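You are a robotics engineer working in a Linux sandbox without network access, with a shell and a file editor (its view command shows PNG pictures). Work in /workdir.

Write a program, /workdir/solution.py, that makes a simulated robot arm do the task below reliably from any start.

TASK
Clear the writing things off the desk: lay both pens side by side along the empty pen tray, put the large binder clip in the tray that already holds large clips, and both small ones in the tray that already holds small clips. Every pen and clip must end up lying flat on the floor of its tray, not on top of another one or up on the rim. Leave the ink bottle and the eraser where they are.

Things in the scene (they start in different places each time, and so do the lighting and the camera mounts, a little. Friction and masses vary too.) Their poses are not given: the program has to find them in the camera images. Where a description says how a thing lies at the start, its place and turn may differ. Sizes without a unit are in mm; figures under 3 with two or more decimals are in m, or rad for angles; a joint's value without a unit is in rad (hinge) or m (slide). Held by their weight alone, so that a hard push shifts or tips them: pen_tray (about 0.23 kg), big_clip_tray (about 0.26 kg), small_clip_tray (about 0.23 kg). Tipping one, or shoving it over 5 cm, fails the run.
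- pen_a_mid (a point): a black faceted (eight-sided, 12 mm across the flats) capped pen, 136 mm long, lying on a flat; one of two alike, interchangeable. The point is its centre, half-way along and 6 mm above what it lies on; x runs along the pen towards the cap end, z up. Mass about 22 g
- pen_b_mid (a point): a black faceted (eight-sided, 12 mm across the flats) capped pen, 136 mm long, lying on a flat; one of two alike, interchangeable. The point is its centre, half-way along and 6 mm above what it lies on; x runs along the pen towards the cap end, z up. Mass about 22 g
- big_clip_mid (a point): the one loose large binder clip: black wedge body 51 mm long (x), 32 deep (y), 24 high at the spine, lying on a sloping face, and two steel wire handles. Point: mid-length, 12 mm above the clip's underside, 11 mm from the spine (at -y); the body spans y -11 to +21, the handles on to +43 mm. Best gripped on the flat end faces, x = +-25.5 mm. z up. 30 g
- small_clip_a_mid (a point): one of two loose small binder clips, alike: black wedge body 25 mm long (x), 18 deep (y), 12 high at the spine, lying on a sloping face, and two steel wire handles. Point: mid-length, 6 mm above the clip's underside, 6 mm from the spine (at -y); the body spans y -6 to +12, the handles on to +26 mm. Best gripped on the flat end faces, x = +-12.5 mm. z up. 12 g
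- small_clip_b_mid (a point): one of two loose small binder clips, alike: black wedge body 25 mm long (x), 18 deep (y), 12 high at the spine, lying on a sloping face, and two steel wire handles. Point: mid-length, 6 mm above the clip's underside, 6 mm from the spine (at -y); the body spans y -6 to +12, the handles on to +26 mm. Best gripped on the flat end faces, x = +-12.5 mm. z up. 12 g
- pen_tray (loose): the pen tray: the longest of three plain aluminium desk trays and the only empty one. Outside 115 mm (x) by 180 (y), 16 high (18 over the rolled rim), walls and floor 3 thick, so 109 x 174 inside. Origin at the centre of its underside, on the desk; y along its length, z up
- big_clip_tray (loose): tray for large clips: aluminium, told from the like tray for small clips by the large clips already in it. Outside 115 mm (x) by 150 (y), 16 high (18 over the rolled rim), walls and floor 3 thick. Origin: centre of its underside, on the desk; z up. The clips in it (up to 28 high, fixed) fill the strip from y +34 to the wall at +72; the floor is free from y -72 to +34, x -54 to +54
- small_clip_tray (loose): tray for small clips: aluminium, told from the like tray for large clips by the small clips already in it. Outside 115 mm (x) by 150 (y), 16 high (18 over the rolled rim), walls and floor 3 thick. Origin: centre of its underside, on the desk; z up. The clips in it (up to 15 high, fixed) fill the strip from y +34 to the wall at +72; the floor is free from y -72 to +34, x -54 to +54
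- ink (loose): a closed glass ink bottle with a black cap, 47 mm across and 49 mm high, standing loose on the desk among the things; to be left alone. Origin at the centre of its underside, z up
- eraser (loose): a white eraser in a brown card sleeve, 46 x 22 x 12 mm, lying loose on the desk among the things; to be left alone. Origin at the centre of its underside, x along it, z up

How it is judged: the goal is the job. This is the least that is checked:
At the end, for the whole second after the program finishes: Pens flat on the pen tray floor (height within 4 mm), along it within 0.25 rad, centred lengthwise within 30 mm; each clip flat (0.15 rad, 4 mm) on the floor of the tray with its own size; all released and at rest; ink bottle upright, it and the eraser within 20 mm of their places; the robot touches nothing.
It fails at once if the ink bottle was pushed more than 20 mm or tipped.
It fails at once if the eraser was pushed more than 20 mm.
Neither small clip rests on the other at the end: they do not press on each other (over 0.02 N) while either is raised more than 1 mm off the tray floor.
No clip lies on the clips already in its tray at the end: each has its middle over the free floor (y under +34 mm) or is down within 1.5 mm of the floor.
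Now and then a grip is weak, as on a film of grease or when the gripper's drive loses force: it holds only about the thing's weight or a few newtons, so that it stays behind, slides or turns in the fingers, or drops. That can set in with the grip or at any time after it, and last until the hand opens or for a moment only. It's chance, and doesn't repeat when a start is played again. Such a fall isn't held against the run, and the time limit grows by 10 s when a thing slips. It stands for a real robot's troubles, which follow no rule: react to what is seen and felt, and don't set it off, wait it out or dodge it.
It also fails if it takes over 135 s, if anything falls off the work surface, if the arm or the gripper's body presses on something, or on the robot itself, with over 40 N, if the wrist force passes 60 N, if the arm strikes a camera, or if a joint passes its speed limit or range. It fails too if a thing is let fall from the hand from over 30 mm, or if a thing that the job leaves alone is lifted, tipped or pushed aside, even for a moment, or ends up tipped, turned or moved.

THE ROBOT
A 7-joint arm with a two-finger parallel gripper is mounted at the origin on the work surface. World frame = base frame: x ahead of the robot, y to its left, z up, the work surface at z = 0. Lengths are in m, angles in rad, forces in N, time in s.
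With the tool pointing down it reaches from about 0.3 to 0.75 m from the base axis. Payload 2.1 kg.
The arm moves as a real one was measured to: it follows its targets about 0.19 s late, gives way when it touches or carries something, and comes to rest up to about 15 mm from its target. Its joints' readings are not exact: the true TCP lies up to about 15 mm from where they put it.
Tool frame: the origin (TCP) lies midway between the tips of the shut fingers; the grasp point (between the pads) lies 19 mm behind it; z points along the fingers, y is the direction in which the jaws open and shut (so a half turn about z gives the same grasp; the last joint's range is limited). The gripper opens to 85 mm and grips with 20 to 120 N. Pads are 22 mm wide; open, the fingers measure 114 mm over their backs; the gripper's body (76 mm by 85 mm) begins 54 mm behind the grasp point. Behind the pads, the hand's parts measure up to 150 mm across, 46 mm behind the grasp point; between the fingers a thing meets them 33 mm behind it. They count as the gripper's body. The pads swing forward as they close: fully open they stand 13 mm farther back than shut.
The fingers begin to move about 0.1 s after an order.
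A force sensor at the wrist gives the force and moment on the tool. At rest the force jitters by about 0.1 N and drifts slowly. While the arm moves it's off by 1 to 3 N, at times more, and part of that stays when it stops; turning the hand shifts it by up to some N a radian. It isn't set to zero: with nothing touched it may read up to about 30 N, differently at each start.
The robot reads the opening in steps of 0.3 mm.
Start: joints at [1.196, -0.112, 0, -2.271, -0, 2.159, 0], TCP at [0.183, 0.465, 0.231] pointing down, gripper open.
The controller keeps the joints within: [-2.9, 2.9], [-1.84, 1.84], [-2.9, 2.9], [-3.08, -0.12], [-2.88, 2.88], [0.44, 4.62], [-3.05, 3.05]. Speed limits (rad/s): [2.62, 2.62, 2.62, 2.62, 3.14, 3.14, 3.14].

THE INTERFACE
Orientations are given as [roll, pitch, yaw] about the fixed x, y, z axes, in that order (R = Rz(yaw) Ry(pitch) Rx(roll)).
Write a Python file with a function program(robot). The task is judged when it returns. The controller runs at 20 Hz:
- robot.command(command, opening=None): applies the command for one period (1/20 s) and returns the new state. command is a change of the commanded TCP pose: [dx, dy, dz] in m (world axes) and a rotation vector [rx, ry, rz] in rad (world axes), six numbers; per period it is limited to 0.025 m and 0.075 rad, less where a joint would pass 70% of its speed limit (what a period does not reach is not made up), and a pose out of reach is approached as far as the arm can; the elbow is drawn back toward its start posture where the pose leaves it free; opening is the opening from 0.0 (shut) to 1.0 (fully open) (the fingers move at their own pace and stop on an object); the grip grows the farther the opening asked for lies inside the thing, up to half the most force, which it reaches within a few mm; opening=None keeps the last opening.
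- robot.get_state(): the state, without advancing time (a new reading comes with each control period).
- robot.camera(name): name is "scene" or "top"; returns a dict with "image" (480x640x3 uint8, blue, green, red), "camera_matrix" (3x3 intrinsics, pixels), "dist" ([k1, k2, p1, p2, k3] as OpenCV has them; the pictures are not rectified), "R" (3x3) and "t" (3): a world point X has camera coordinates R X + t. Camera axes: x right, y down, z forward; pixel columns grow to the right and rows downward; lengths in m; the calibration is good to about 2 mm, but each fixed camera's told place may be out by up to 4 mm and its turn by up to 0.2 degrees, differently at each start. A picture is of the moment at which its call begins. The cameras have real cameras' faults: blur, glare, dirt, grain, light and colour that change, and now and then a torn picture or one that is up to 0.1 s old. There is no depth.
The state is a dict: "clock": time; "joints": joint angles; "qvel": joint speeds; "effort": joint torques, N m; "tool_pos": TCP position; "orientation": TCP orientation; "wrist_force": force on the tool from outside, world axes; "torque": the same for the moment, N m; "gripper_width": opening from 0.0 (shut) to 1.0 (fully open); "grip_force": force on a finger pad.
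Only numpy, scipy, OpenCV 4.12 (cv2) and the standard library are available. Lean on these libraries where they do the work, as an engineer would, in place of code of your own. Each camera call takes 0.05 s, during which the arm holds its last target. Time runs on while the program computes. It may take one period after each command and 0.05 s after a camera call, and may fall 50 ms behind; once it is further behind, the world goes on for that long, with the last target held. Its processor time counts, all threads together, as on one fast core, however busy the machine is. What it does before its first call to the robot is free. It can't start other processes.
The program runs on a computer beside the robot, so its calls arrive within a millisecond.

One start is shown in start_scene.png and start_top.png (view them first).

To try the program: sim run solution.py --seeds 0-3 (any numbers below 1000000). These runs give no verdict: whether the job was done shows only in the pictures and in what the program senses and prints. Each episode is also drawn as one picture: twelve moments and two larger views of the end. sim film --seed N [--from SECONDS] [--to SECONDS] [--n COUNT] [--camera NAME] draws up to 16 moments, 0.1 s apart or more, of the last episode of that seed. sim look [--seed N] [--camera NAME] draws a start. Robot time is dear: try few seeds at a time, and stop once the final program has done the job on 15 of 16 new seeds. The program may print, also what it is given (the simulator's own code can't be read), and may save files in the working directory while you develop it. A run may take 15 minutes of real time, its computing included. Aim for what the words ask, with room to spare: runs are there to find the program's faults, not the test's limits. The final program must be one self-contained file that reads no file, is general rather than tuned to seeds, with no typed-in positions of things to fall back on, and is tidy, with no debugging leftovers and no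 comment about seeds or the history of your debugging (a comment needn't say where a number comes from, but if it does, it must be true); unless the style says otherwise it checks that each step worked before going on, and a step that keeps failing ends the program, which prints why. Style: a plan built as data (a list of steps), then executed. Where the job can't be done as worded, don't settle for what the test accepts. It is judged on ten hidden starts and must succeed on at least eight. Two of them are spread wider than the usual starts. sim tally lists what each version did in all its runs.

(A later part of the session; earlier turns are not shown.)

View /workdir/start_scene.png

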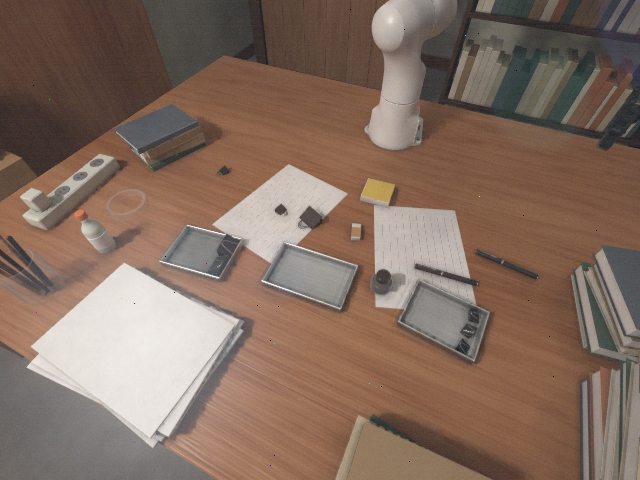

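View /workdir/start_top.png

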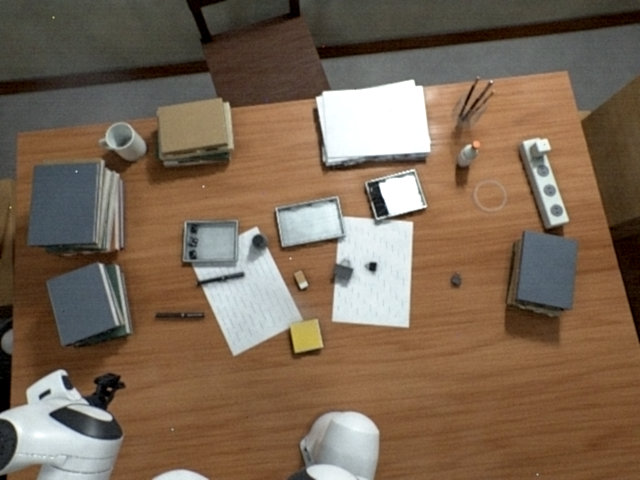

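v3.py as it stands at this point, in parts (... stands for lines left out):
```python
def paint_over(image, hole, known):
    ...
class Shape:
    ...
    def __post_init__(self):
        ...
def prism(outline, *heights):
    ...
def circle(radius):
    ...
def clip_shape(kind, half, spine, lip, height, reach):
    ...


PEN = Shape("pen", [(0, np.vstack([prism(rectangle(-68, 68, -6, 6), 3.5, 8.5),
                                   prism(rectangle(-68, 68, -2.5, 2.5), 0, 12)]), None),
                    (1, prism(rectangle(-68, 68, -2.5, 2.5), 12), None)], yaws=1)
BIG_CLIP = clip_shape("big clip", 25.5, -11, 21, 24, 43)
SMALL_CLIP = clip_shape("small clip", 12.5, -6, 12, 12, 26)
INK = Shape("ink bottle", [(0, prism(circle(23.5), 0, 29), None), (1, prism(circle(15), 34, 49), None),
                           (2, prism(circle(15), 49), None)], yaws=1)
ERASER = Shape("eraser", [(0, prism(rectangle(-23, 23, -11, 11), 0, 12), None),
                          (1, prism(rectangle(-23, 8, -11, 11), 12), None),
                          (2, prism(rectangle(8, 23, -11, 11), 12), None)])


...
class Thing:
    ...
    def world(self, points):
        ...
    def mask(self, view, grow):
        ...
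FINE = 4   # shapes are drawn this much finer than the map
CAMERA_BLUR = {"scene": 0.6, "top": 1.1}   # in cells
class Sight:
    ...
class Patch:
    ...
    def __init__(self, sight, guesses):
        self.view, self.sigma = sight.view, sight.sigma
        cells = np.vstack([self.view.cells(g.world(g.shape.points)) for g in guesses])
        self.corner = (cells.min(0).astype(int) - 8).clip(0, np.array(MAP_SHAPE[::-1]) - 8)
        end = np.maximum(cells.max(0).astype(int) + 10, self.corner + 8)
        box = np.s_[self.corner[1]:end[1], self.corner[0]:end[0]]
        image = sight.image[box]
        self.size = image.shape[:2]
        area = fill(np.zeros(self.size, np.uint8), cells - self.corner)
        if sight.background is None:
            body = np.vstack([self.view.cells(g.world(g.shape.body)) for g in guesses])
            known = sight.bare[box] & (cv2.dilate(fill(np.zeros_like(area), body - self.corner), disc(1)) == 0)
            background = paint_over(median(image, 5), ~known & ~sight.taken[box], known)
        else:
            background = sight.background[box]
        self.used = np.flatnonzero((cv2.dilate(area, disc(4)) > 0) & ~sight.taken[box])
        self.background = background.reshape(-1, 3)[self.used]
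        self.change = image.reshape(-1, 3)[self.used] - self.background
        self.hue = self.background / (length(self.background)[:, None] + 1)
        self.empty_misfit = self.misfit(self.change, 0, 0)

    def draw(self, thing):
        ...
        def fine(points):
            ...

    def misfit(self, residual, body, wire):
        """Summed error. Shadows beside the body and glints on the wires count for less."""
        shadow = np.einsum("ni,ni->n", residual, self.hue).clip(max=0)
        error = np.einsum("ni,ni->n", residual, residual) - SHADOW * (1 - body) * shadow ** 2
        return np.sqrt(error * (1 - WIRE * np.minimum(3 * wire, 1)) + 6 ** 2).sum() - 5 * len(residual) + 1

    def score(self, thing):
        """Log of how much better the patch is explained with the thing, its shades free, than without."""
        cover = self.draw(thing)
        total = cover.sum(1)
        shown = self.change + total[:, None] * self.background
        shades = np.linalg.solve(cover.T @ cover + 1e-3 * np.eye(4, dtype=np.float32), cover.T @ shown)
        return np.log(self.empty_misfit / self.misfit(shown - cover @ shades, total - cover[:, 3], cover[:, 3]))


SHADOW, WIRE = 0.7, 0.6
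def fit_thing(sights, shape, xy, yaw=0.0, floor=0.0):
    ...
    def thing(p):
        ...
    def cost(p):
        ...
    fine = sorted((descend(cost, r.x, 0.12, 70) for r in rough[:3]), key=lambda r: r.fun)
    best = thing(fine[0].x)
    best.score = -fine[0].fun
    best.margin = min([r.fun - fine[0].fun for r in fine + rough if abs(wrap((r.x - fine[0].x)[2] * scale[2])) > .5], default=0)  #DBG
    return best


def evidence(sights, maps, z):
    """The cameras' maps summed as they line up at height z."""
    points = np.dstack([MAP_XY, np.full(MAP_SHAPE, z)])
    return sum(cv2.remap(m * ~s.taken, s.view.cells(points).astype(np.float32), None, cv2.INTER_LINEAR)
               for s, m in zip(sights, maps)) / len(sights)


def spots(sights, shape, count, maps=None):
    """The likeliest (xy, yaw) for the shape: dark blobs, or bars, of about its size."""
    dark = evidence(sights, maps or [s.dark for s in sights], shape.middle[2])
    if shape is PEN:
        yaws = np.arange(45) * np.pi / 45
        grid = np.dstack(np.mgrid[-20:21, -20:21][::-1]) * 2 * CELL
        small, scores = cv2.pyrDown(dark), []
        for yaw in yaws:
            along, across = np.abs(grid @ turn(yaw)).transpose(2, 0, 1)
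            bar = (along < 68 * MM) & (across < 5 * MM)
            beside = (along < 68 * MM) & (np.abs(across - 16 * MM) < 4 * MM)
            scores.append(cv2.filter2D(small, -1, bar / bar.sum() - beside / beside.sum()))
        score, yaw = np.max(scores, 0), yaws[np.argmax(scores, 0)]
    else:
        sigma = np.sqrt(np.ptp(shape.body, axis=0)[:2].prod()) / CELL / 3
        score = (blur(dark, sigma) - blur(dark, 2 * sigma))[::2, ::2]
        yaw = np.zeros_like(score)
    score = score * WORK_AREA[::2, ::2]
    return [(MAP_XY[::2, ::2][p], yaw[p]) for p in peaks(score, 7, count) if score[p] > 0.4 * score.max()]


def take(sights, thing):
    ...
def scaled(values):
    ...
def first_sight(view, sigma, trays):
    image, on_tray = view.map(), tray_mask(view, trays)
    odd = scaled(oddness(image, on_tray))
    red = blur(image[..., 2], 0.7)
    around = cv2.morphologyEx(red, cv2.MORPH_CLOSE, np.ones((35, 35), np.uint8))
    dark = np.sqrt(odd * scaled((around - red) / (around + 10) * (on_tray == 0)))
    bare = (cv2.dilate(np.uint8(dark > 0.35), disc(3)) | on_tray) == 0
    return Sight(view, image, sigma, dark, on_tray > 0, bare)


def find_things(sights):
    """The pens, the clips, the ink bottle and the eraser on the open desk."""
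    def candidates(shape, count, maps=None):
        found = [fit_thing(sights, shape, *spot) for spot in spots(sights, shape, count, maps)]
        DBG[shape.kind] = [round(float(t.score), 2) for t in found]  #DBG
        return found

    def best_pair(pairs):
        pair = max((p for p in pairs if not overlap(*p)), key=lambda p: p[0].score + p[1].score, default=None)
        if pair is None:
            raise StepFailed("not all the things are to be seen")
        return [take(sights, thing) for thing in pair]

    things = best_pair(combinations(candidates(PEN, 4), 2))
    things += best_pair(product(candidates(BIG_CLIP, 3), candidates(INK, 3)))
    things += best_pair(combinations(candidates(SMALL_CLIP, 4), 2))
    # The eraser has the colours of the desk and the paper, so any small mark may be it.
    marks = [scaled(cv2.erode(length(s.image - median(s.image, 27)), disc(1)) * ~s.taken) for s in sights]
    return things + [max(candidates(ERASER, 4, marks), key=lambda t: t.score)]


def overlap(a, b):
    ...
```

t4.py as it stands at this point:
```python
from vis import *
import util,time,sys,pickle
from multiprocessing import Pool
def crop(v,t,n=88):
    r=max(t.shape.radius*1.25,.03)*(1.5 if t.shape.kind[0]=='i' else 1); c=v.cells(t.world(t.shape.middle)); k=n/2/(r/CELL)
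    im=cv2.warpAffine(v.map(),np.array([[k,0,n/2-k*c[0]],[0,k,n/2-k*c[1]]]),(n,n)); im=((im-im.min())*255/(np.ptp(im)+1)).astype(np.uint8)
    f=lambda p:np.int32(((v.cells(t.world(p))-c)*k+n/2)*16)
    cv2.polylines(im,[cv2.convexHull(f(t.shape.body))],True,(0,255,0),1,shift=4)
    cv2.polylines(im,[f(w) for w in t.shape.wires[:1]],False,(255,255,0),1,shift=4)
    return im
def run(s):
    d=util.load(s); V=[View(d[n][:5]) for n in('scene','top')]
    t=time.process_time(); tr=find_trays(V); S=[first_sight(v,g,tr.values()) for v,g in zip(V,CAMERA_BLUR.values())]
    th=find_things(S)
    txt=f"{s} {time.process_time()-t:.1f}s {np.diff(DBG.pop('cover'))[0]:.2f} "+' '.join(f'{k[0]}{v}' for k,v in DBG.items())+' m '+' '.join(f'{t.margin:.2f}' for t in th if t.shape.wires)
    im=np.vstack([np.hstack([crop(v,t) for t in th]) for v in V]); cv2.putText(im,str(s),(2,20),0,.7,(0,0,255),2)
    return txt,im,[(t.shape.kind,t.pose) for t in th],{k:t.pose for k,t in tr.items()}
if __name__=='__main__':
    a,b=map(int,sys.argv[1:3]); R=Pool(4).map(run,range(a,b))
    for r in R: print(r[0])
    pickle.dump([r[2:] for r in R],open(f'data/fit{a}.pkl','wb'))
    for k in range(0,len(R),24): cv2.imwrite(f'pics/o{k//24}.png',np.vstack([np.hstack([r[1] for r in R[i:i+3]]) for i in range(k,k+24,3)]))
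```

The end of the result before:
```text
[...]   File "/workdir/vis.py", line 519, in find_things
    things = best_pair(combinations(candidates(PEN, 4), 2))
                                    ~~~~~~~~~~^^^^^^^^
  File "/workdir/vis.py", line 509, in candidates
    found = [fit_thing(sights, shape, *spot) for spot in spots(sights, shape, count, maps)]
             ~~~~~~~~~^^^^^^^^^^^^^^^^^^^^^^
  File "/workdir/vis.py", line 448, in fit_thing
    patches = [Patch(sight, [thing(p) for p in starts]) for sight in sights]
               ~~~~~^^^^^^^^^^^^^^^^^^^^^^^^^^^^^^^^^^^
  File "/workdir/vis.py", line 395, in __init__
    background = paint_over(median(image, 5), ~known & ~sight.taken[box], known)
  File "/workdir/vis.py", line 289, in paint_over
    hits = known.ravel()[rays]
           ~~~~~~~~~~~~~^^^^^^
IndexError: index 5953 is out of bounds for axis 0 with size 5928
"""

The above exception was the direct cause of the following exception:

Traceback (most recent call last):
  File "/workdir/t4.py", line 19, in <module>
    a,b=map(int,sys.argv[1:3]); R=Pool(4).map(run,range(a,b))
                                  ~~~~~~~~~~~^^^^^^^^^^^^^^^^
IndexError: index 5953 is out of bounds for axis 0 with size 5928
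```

```bash
cd /workdir; sed -i 's/12:44, 2\]/12:44:2]/' v3.py; cat v1.py v2.py v3.py > vis.py; OMP_NUM_THREADS=1 python3 t4.py 0 48 2>&1 | tail -60
```

```text
0 3.7s 1.03 p[1.47, 1.1, 0.92, 0.15] b[1.33, -0.18, -0.28] i[1.81, -0.66, 0.76] s[1.72, 2.3, 1.35, 1.71] e[1.31, 0.69, 2.37, 0.65] m 0.03 0.35 0.57
1 3.4s 0.77 p[2.12, 2.22, 1.38] b[2.69, -0.43, 0.62] i[1.34, 1.55, 0.0] s[2.55, 0.67, 2.17] e[0.35, 1.14, 0.68, 0.25] m 0.94 0.50 0.56
2 3.6s 0.97 p[1.06, 0.96, 0.89, 0.85] b[2.48, 0.43, 1.11] i[1.65, 1.04, -0.12] s[3.03, 2.12, 1.81] e[1.42, 2.14, 1.43, 0.88] m 0.56 1.26 0.36
3 3.1s 0.72 p[2.13, 1.49, 1.48] b[3.36, 1.67, 0.0] i[1.84, 1.11, 0.09] s[2.12, 1.76] e[0.29, 2.7, 0.69, 2.28] m 1.61 0.69 0.12
4 3.6s 1.35 p[1.84, 1.36, 1.1, 1.06] b[2.45, 1.12, 0.51] i[0.53, 1.34, 0.11] s[3.15, 2.71, 0.0] e[0.26, 2.5, 2.96, 0.39] m 1.35 0.62 0.95
5 3.5s 1.13 p[2.08, 0.89] b[3.23, 1.1, -0.43] i[0.89, 1.07, -0.0] s[2.46, 2.81, 0.74, 1.75] e[0.44, 2.28, 0.39, 0.5] m 1.37 0.76 0.65
6 3.2s 1.54 p[1.54, 1.7] b[3.39, 0.84, 0.3] i[0.93, 1.61, -0.09] s[3.12, 2.94] e[0.73, 2.96, 1.26, 1.09] m 1.58 0.86 1.32
7 3.7s 1.00 p[1.17, 1.14, 1.58, 1.16] b[1.41, 3.11, -0.04] i[2.06, 1.84, -0.09] s[2.79, 2.19, 0.81, 0.68] e[0.61, 1.6, 0.72, 2.53] m 1.35 1.06 0.27
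8 3.8s 0.82 p[1.65, 0.6, 1.13, 0.99] b[1.93, 1.39, -0.61] i[1.06, 1.74, -0.28] s[2.92, 1.16, 0.82, 1.32] e[0.91, 0.51, 3.34, 0.5] m 1.06 0.87 0.26
9 3.5s 1.20 p[1.21, 1.08] b[2.94, 0.66, -0.38] i[0.54, 1.22, -0.2] s[2.03, 2.16, 1.43] e[2.47, 0.37, 2.48, 1.5] m 1.16 0.44 0.66
10 3.6s 1.55 p[1.45, 1.53, 1.5, 0.61] b[4.04, -0.27, 1.31] i[1.41, 1.48, 0.46] s[3.38, 1.09, 1.61, 0.96] e[1.88, 0.9, 0.78, 0.83] m 2.02 1.44 0.11
11 3.6s 0.61 p[0.55, 1.24, 1.73, 0.97] b[3.75, 1.53, -0.01] i[1.45, 1.18, 0.01] s[2.6, 0.73, 0.65, 0.47] e[0.59, 0.2, 0.99, 0.37] m 1.73 0.62 0.03
12 3.6s 0.88 p[1.89, 1.72, 0.7, 1.0] b[2.37, -0.4, 1.7] i[0.57, 2.11, 0.64] s[2.4, 2.44, 1.61, 1.13] e[0.41, 3.36, 1.88, 0.18] m 1.48 0.40 0.73
13 3.5s 1.50 p[1.78, 1.4] b[1.59, 1.62, 0.42] i[2.11, 1.25] s[2.54, 2.5, 0.3, 0.49] e[0.25, 0.65, 2.26, 1.15] m 0.24 0.90 1.11
14 3.7s 0.77 p[2.68, 1.46, 0.78, 1.14] b[3.42, 1.55, -0.09] i[1.38, 1.55, -0.18] s[2.86, 1.47, 0.67, 0.81] e[1.23, 2.14, 0.55, 2.3] m 1.99 0.95 0.22
15 3.7s 0.85 p[1.63, 0.63, 0.47, 0.87] b[-0.36, 0.6, 1.18] i[1.14, 1.44, 0.51] s[3.28, 2.71, 1.08, 1.63] e[1.72, 2.88, 3.41, 1.27] m 0.19 1.36 1.04
16 3.5s 0.74 p[2.15, 2.33, 1.19] b[3.18, 1.75, 0.06] i[0.89, 2.17, 0.42] s[2.58, 2.67, 0.85, 1.04] e[3.12, 0.56, 1.02, 1.01] m 1.50 0.73 0.58
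17 3.7s 0.49 p[1.99, 1.6] b[1.74, 2.12, -0.46] i[2.03, 0.31, -0.23] s[2.47, 2.45, 0.8, 1.72] e[1.38, 2.45, 1.63, 1.62] m 1.17 0.91 0.67
18 3.3s 0.84 p[1.74, 1.28, 0.66] b[2.17, 0.25, 0.39] i[1.29, 1.48, 0.0] s[2.42, 1.72] e[1.8, 0.52, 2.54, 0.59] m 0.84 0.45 0.00
19 3.6s 0.96 p[1.68, 1.58, 1.41, 1.34] b[3.46, 1.77, -0.44] i[0.79, 2.27, 0.24] s[3.13, 2.79, 0.84, 0.76] e[0.24, 0.27, 1.46, 1.43] m 1.73 1.18 0.72
20 3.8s 1.07 p[1.4, 1.2, 1.31, 0.78] b[2.28, 1.27, 0.62] i[0.7, 0.97, 0.43] s[2.93, 1.46, 0.56, 0.68] e[1.69, 1.65, 0.32, 0.51] m 1.23 1.04 0.53
21 3.2s 1.26 p[2.39, 2.59, 1.0, -0.41] b[3.83, 1.73, -0.48] i[1.17, 1.68, -0.01] s[3.19, 2.41] e[1.58, 0.73, 0.93, 1.56] m 1.58 0.93 0.33
22 3.8s 1.51 p[1.67, 1.88, 1.21, 1.46] b[2.64, 0.77, -0.04] i[0.66, 1.04, -0.3] s[2.67, 2.12, 0.41, 0.17] e[3.05, 2.87, 1.11, 2.92] m 1.39 1.07 0.27
23 3.7s 1.64 p[1.64, 1.3, 0.55, 0.92] b[2.97, -0.31, 1.61] i[0.93, 2.2, 0.32] s[3.1, 0.53, 0.78, 0.02] e[1.71, 0.68, 2.31, 0.3] m 1.12 1.09 0.06
24 3.3s 0.80 p[2.07, 1.59] b[-0.47, 2.94, -0.39] i[1.13, 1.15, 0.37] s[3.34, 2.65] e[1.27, 0.5, 2.05, 2.86] m 1.40 0.99 0.73
25 3.5s 0.92 p[2.43, 1.5, 1.22, 0.56] b[3.41, -0.4, 1.63] i[1.03, 1.75, 0.13] s[3.3, 2.97, 1.33, 0.82] e[1.33, 0.2, 1.55, 0.51] m 1.72 1.16 1.22
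26 3.4s 0.58 p[1.51, 1.33, 1.09, 0.35] b[2.58, -0.1, 0.58] i[1.54, 1.71, 0.5] s[2.25, 2.41, 1.37] e[0.78, 0.83, 1.68, 0.57] m 1.19 0.51 0.59
27 3.8s 1.15 p[1.77, 1.56, 1.5, 0.6] b[2.59, 1.25, -0.15] i[1.05, 1.28, 0.3] s[1.93, 2.22, 0.96, 0.57] e[1.65, 0.75, 0.7, 0.62] m 1.25 0.19 0.56
28 3.4s 0.86 p[2.41, 1.22, 1.28, 0.79] b[2.07, 1.58, 0.29] i[0.93, 2.25, 0.45] s[2.45, 1.98, 1.09, 1.29] e[1.59, 0.47, 1.23, 0.49] m 0.81 0.74 0.69
29 3.1s 1.08 p[2.03, 1.09, 0.89] b[3.47, 1.26, 0.47] i[0.88, 1.18, -0.53] s[3.1, 1.75] e[0.58, 0.66, 1.61, 0.22] m 1.64 0.86 0.16
30 3.8s 0.43 p[1.48, 1.17, 1.14, 0.83] b[1.97, 1.02, -0.0] i[1.67, 1.19, 0.63] s[2.44, 3.24, 1.36, 0.85] e[1.41, 0.65, 1.55, 0.86] m 0.38 0.57 1.03
31 3.5s 0.36 p[1.83, 1.49, 1.08, 1.04] b[3.49, 1.27, -0.58] i[0.88, 1.15, 0.32] s[2.97, 2.07, 0.75, 0.47] e[0.2, 1.57, 1.05, 0.5] m 1.40 1.08 0.51
32 3.5s 0.66 p[1.59, 1.71, 0.32, -0.34] b[3.69, 1.59, -0.23] i[2.49, 0.74, 0.15] s[2.49, 2.75, 0.29, 0.45] e[1.68, 0.77, 0.63, 1.55] m 1.50 0.52 0.41
33 3.3s 1.19 p[2.39, 1.2] b[1.3, 3.11, 0.01] i[2.16, 1.4, 0.16] s[2.17, 2.42] e[2.3, 1.04, 0.94, 2.61] m 1.14 0.60 0.64
34 3.3s 0.89 p[1.36, 1.32, 1.38, 0.97] b[2.94, -0.36, -0.4] i[2.1, 1.91, 0.45] s[2.94, 2.68, 1.19, 1.32] e[1.92, 0.81, 1.08, 0.79] m 1.01 0.93 0.91
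35 3.5s 1.25 p[1.67, 1.78, 0.96, 0.36] b[3.41, 1.32, -0.23] i[0.6, 1.91, 0.03] s[3.28, 2.45, 1.49, 1.85] e[2.81, 0.29, 1.93, 1.37] m 1.47 1.02 0.59
36 3.6s 1.32 p[1.82, -0.08, 1.34, 0.01] b[1.91, 3.42, -0.09] i[2.2, 0.89, 0.76] s[2.28, 2.18, 0.58, 0.09] e[1.48, 1.17, 0.32, 0.92] m 1.73 0.33 0.49
37 3.7s 0.88 p[1.2, 1.06, -0.07, -0.15] b[3.18, 1.55, 0.5] i[1.19, 2.0, -0.0] s[2.56, 0.84, 1.3, 1.84] e[0.76, 0.12, 0.29, 1.33] m 1.64 0.64 0.16
38 3.7s 0.58 p[1.35, 1.28, 1.2, 1.04] b[3.03, -0.34, 1.24] i[1.33, 1.28, -0.05] s[2.87, 1.67, 0.92, 1.07] e[1.23, 0.85, 0.99, 1.47] m 1.24 0.67 0.37
39 3.8s 1.57 p[1.61, 1.02, 1.03, -0.1] b[2.73, 0.17, 1.81] i[0.85, 1.58, 0.0] s[3.26, 0.98, 0.85, 2.25] e[1.7, 0.46, 0.54, 0.65] m 1.56 0.97 0.63
40 3.8s 1.22 p[1.29, 1.42, -0.13, -0.16] b[3.66, -0.4, 1.36] i[0.79, 2.04, -0.6] s[2.62, 1.92, 1.11, 0.57] e[0.59, 0.34, 0.66, 3.46] m 2.14 0.49 0.23
41 3.6s 1.64 p[1.62, 1.38, 1.24, 1.15] b[3.54, 1.09, 0.34] i[1.34, 1.27, 0.86] s[2.34, 2.07, 0.46, 0.58] e[2.99, 0.6, 1.86, 2.8] m 1.56 0.64 0.67
42 3.6s 1.32 p[2.36, 1.21, 1.61, 1.11] b[0.45, 0.78, 0.97] i[0.86, 0.23, 0.44] s[1.33, 0.98, 1.5, 0.81] e[0.74, 0.77, 1.17, 2.12] m 0.08 0.18 0.13
43 3.5s 1.38 p[1.92, 1.9] b[1.07, 2.9, 0.16] i[2.38, 1.62, 0.0] s[2.21, 2.12, 0.8, 0.55] e[1.14, 0.45, 2.53, 1.97] m 1.33 0.55 0.64
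44 3.4s 0.92 p[0.96, 1.19, 0.84, 0.73] b[3.44, 1.5, -0.34] i[1.72, 2.05, 0.25] s[3.48, 3.4, 0.51] e[1.81, 1.32, 2.53, 0.51] m 1.29 1.37 1.27
45 3.4s 1.20 p[1.69, 1.43, 0.83, 0.45] b[3.51, -0.67, -0.15] i[0.91, 1.26, -0.33] s[3.13, 2.45, 0.68] e[2.22, 0.51, 2.05, 0.56] m 1.28 1.16 0.64
46 3.7s 1.19 p[1.64, 2.24, 0.23] b[0.97, -0.14, 0.7] i[1.14, 0.58, 0.35] s[2.54, 1.81, 1.01, 1.9] e[0.72, 1.1, 2.36, 0.5] m 0.01 0.80 0.05
47 3.5s 1.16 p[1.18, 1.85, 1.14, 1.18] b[1.46, 0.13, 0.22] i[1.69, 1.24, 0.01] s[3.41, 1.13, 2.13, 0.69] e[0.94, 1.43, 0.82, 0.9] m 0.01 1.36 0.37
```

View /workdir/pics/o0.png

View /workdir/pics/o1.png

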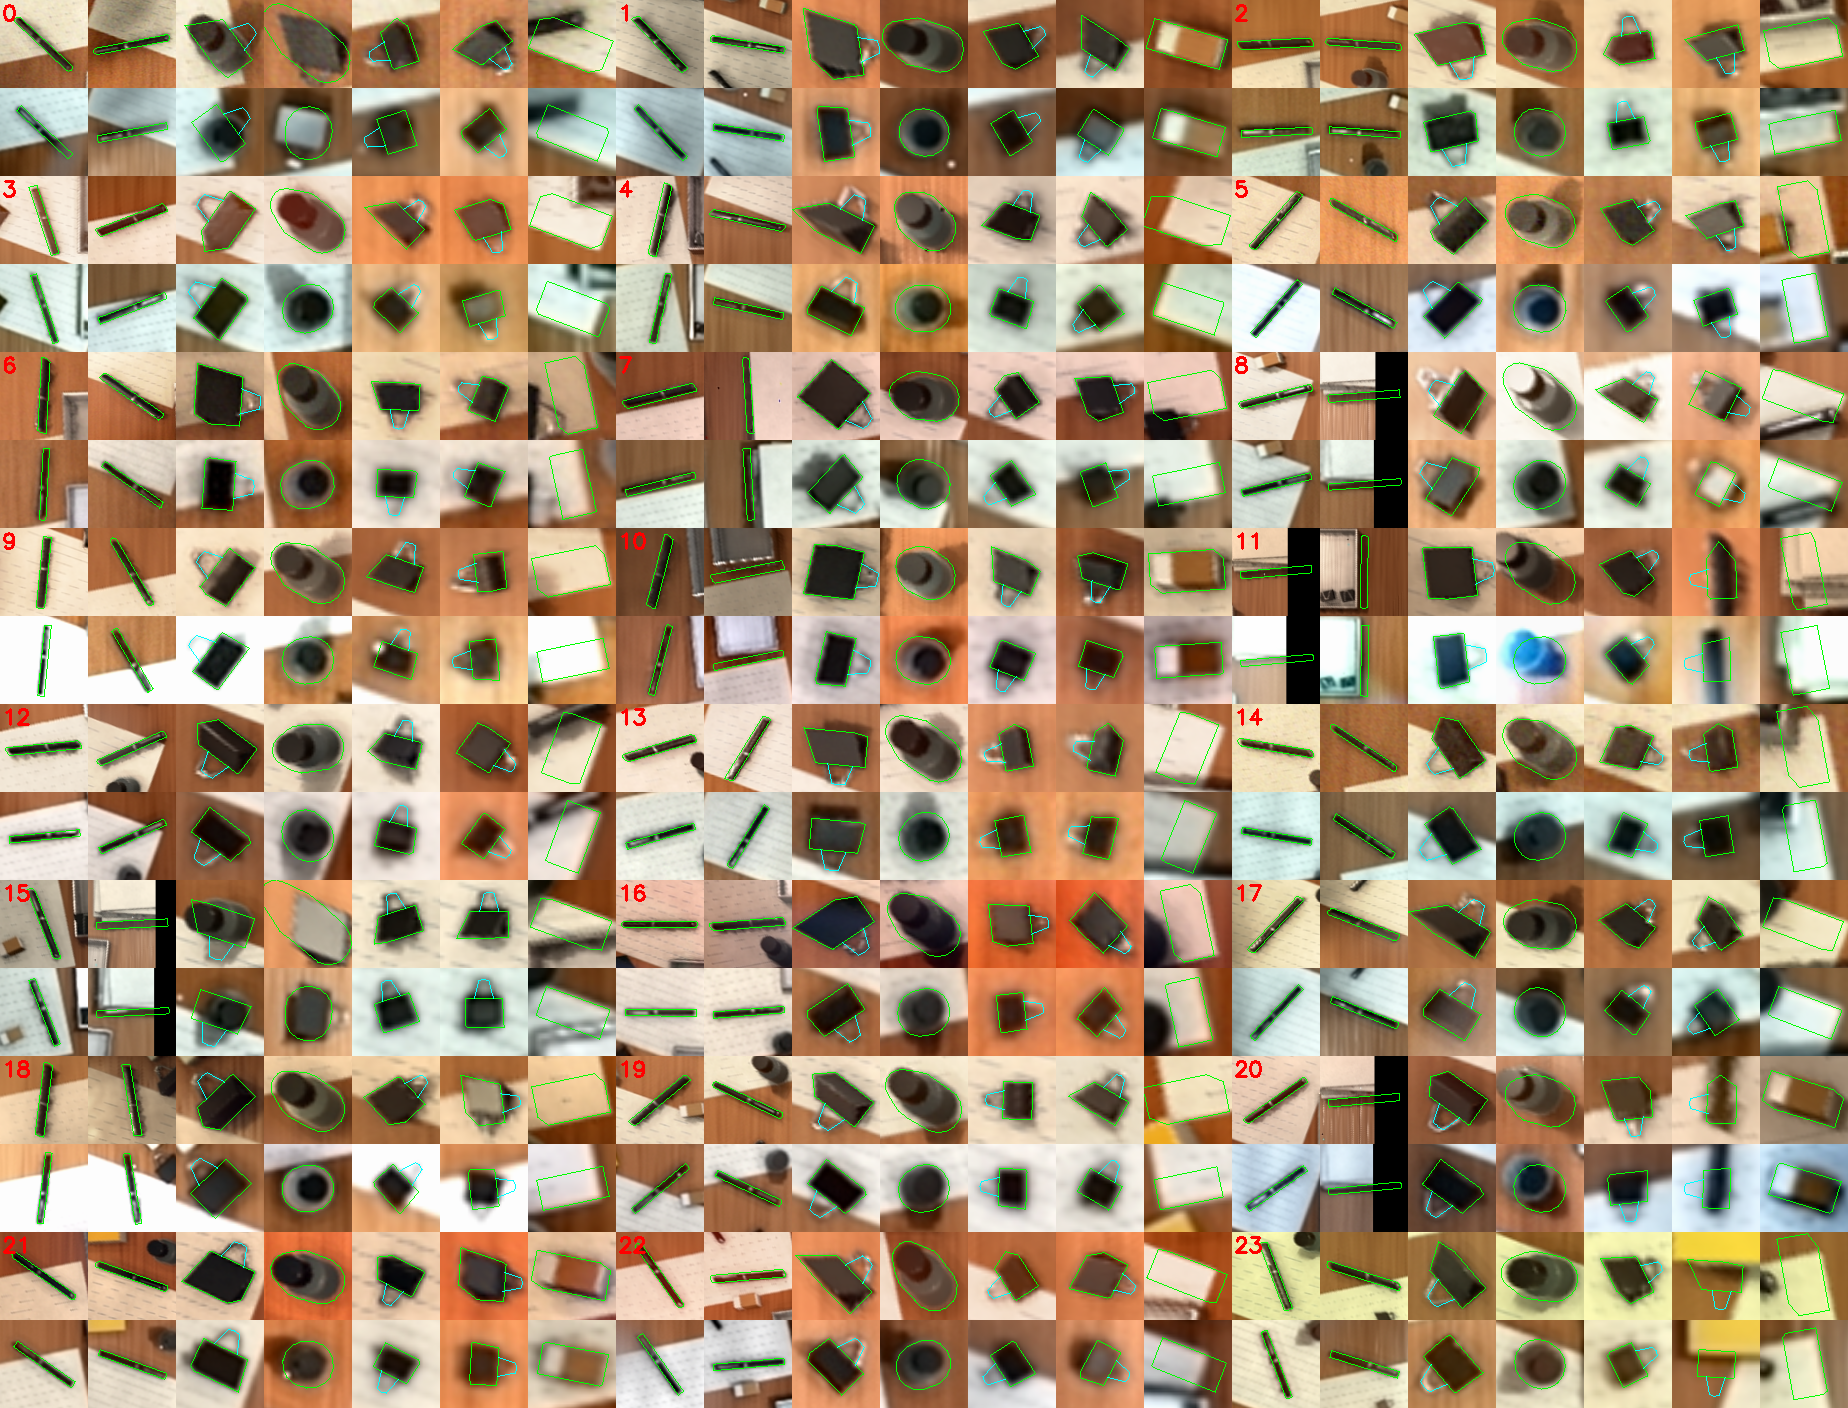

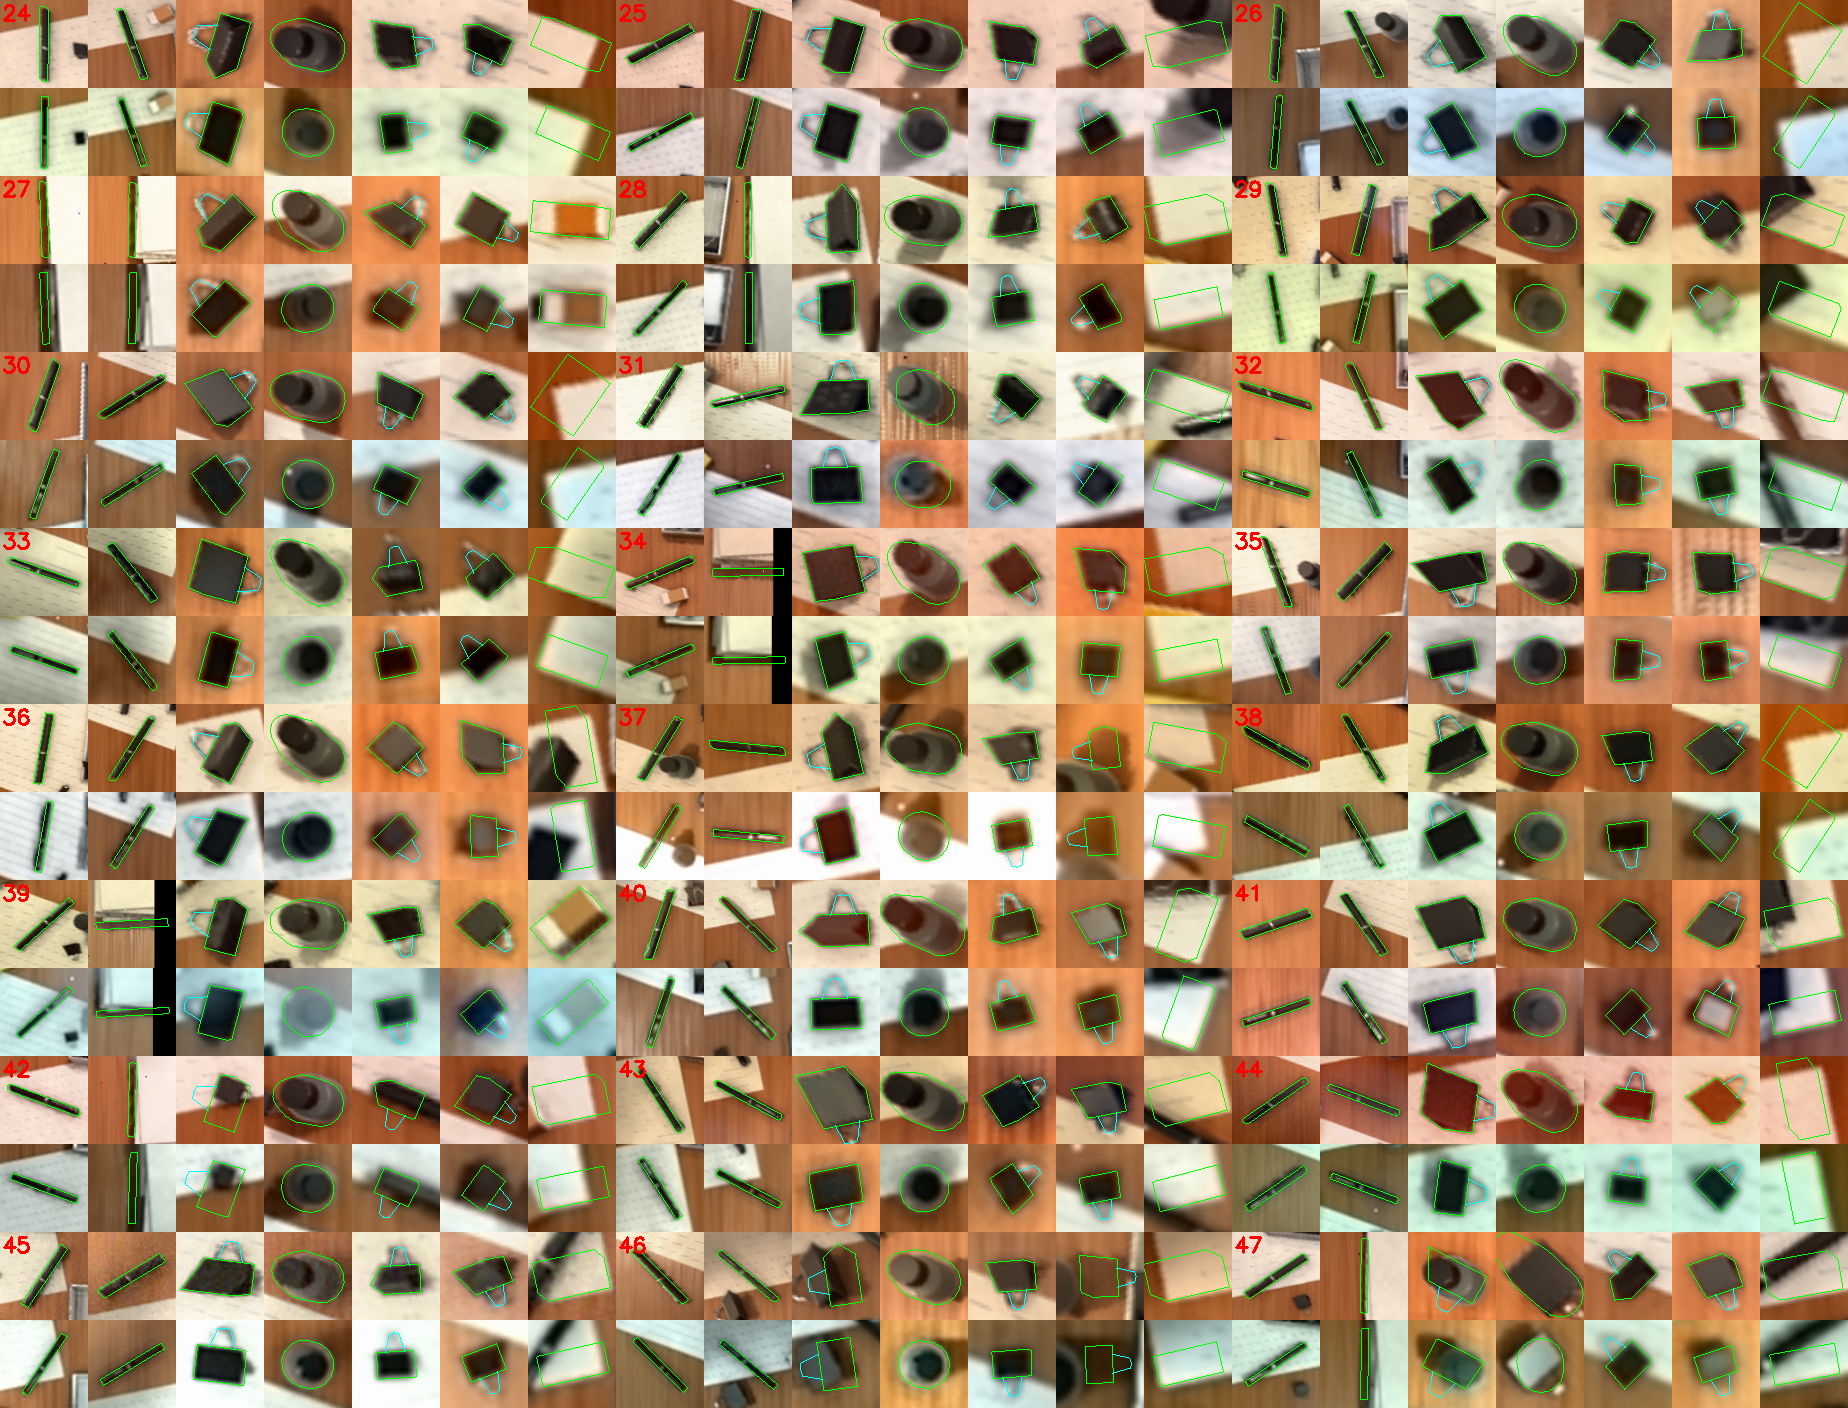

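```bash
cd /workdir; python3 - <<'E'
s=open('v3.py').read()
a=s.index('    def score(self'); b=s.index('def evidence')
s=s[:a]+'''    def explain(self, thing):
        """The log of how much better the patch is explained with the thing than without, and the best shades."""
        cover = self.draw(thing)
        total = cover.sum(1)
        shown = self.change + total[:, None] * self.background
        shades = np.linalg.solve(cover.T @ cover + 1e-3 * np.eye(4, dtype=np.float32), cover.T @ shown)
        misfit = self.misfit(shown - cover @ shades, total - cover[:, 3], cover[:, 3])
        return np.log(self.empty_misfit / misfit), shades

    def colour_match(self, thing):
        """0..1: for the eraser, is it a brown sleeve with a white end; for the rest, is it darker than around."""
        if thing.shape is ERASER:
            sleeve, end = np.log(self.explain(thing)[1][1:3].clip(0) + 10)
            blue, _, red = end - sleeve
            return np.clip((blue - red) / 0.25, 0.01, 1)
        body = self.draw(thing)[:, :3].sum(1)
        return max(self.dark @ body / (body.sum() + 1) - self.dark @ (1 - body) / ((1 - body).sum() + 1), 0.01)


def fit_thing(sights, shape, xy, yaw=0.0, floor=0.0, passes=2):
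    """The pose near xy at which the shape best explains both cameras' pictures."""
    stride = CELL * (1 if shape.radius < 25 * MM else 2)
    scale = np.array([stride, stride, min(1.5 * stride, 5 * MM) / shape.radius])

    def thing(p):
        x, y, angle = p * scale + [*xy, yaw]
        return Thing(shape, np.r_[[x, y] - turn(angle) @ shape.middle[:2], angle], floor)

    def cost(p):
        return -sum(patch.explain(thing(p))[0] for patch in patches)

    starts = [np.array([0, 0, 2 * np.pi * i / shape.yaws]) / scale for i in range(shape.yaws)]
    patches = [Patch(sight, [thing(p) for p in starts]) for sight in sights]
    rough = sorted((descend(cost, p, 0.5, 14) for p in starts), key=lambda r: r.fun)
    best = min((descend(cost, r.x, 0.1, 70) for r in rough[:3]), key=lambda r: r.fun)
    found = thing(best.x)
    if passes > 1 and length(best.x[:2]) * stride > 3 * MM:
        return fit_thing(sights, shape, found.world(shape.middle)[:2], found.pose[2], floor, passes - 1)
    patches = [Patch(sight, [found]) for sight in sights]
    found.score = -cost(best.x) * np.mean([patch.colour_match(found) for patch in patches])
    return found


'''+s[b:]
s=s.replace("SHADOW *","0.7 *").replace("WIRE *","0.6 *")
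s=s.replace("        self.hue =","        self.dark = sight.dark[box].ravel()[self.used]\n        self.hue =")
s=s.replace("score = score * WORK_AREA[::2, ::2]","score = score * (WORK_AREA & (length(MAP_XY) < reach))[::2, ::2]").replace("def spots(sights, shape, count, maps=None)","def spots(sights, shape, count, maps=None, reach=0.73)")
s=s.replace("prism(circle(23.5), 0, 29), None), (1, prism(circle(15), 34, 49)","prism(circle(22.5), 0, 29), None), (1, prism(circle(15), 34, 49)")
a=s.index('    bare = (cv2'); b=s.index('    return Sight')
s=s[:a]+'''    bare = (cv2.dilate(np.uint8(dark > 0.35), disc(3)) | on_tray) == 0
    # Shadows on the wood are dark too, but stay brown.
    blue = blur(image[..., 0], 0.7)
    brown = (red - blue) / (red + blue + 10)
    grey, wood = np.percentile(brown[WORK_AREA & bare], [10, 70])
    dark *= np.interp(brown, [0.6 * grey + 0.4 * wood, wood], [1, 0.4]).astype(np.float32)
'''+s[b:]
s=s.replace("marks = [scaled(cv2.erode(length(s.image - median(s.image, 27)), disc(1)) * ~s.taken) for s in sights]","marks = [small_marks(sight) for sight in sights]").replace("candidates(ERASER, 4, marks)","candidates(ERASER, 5, marks)")
s=s.replace('''def find_things''','''def small_marks(sight):
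    """Evidence for anything lighter or darker than its surroundings and under 34 mm wide."""
    blue = np.log(median(sight.image, 3)[..., 0] + 10)
    light = blue - cv2.morphologyEx(np.where(sight.taken, blue.max(), blue), cv2.MORPH_OPEN, disc(8))
    dark = cv2.morphologyEx(np.where(sight.taken, blue.min(), blue), cv2.MORPH_CLOSE, disc(8)) - blue
    return scaled(np.maximum(light, dark) * ~sight.taken)


def find_things''')
open('v3.py','w').write(s)
s=open('t4.py').read()
s=s.replace("+' m '+' '.join(f'{t.margin:.2f}' for t in th if t.shape.wires)","").replace("f'{k[0]}{v}'","f'{k[0]}{sorted(v)[::-1][:3]}'")
open('t4.py','w').write(s)
E
cat v1.py v2.py v3.py > vis.py; OMP_NUM_THREADS=1 python3 t4.py 0 48 2>&1 | tail -60
```

View /workdir/pics/o0.png

View /workdir/pics/o1.png

```text
multiprocessing.pool.RemoteTraceback: 
"""
Traceback (most recent call last):
  File "/workdir/t4.py", line 14, in run
    th=find_things(S)
  File "/workdir/vis.py", line 543, in find_things
    things = best_pair(combinations(candidates(PEN, 4), 2))
  File "/workdir/vis.py", line 540, in best_pair
    raise StepFailed("not all the things are to be seen")
vis.StepFailed: not all the things are to be seen
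"""

The above exception was the direct cause of the following exception:

Traceback (most recent call last):
  File "/workdir/t4.py", line 19, in <module>
    a,b=map(int,sys.argv[1:3]); R=Pool(4).map(run,range(a,b))
                                  ~~~~~~~~~~~^^^^^^^^^^^^^^^^
vis.StepFailed: not all the things are to be seen
```

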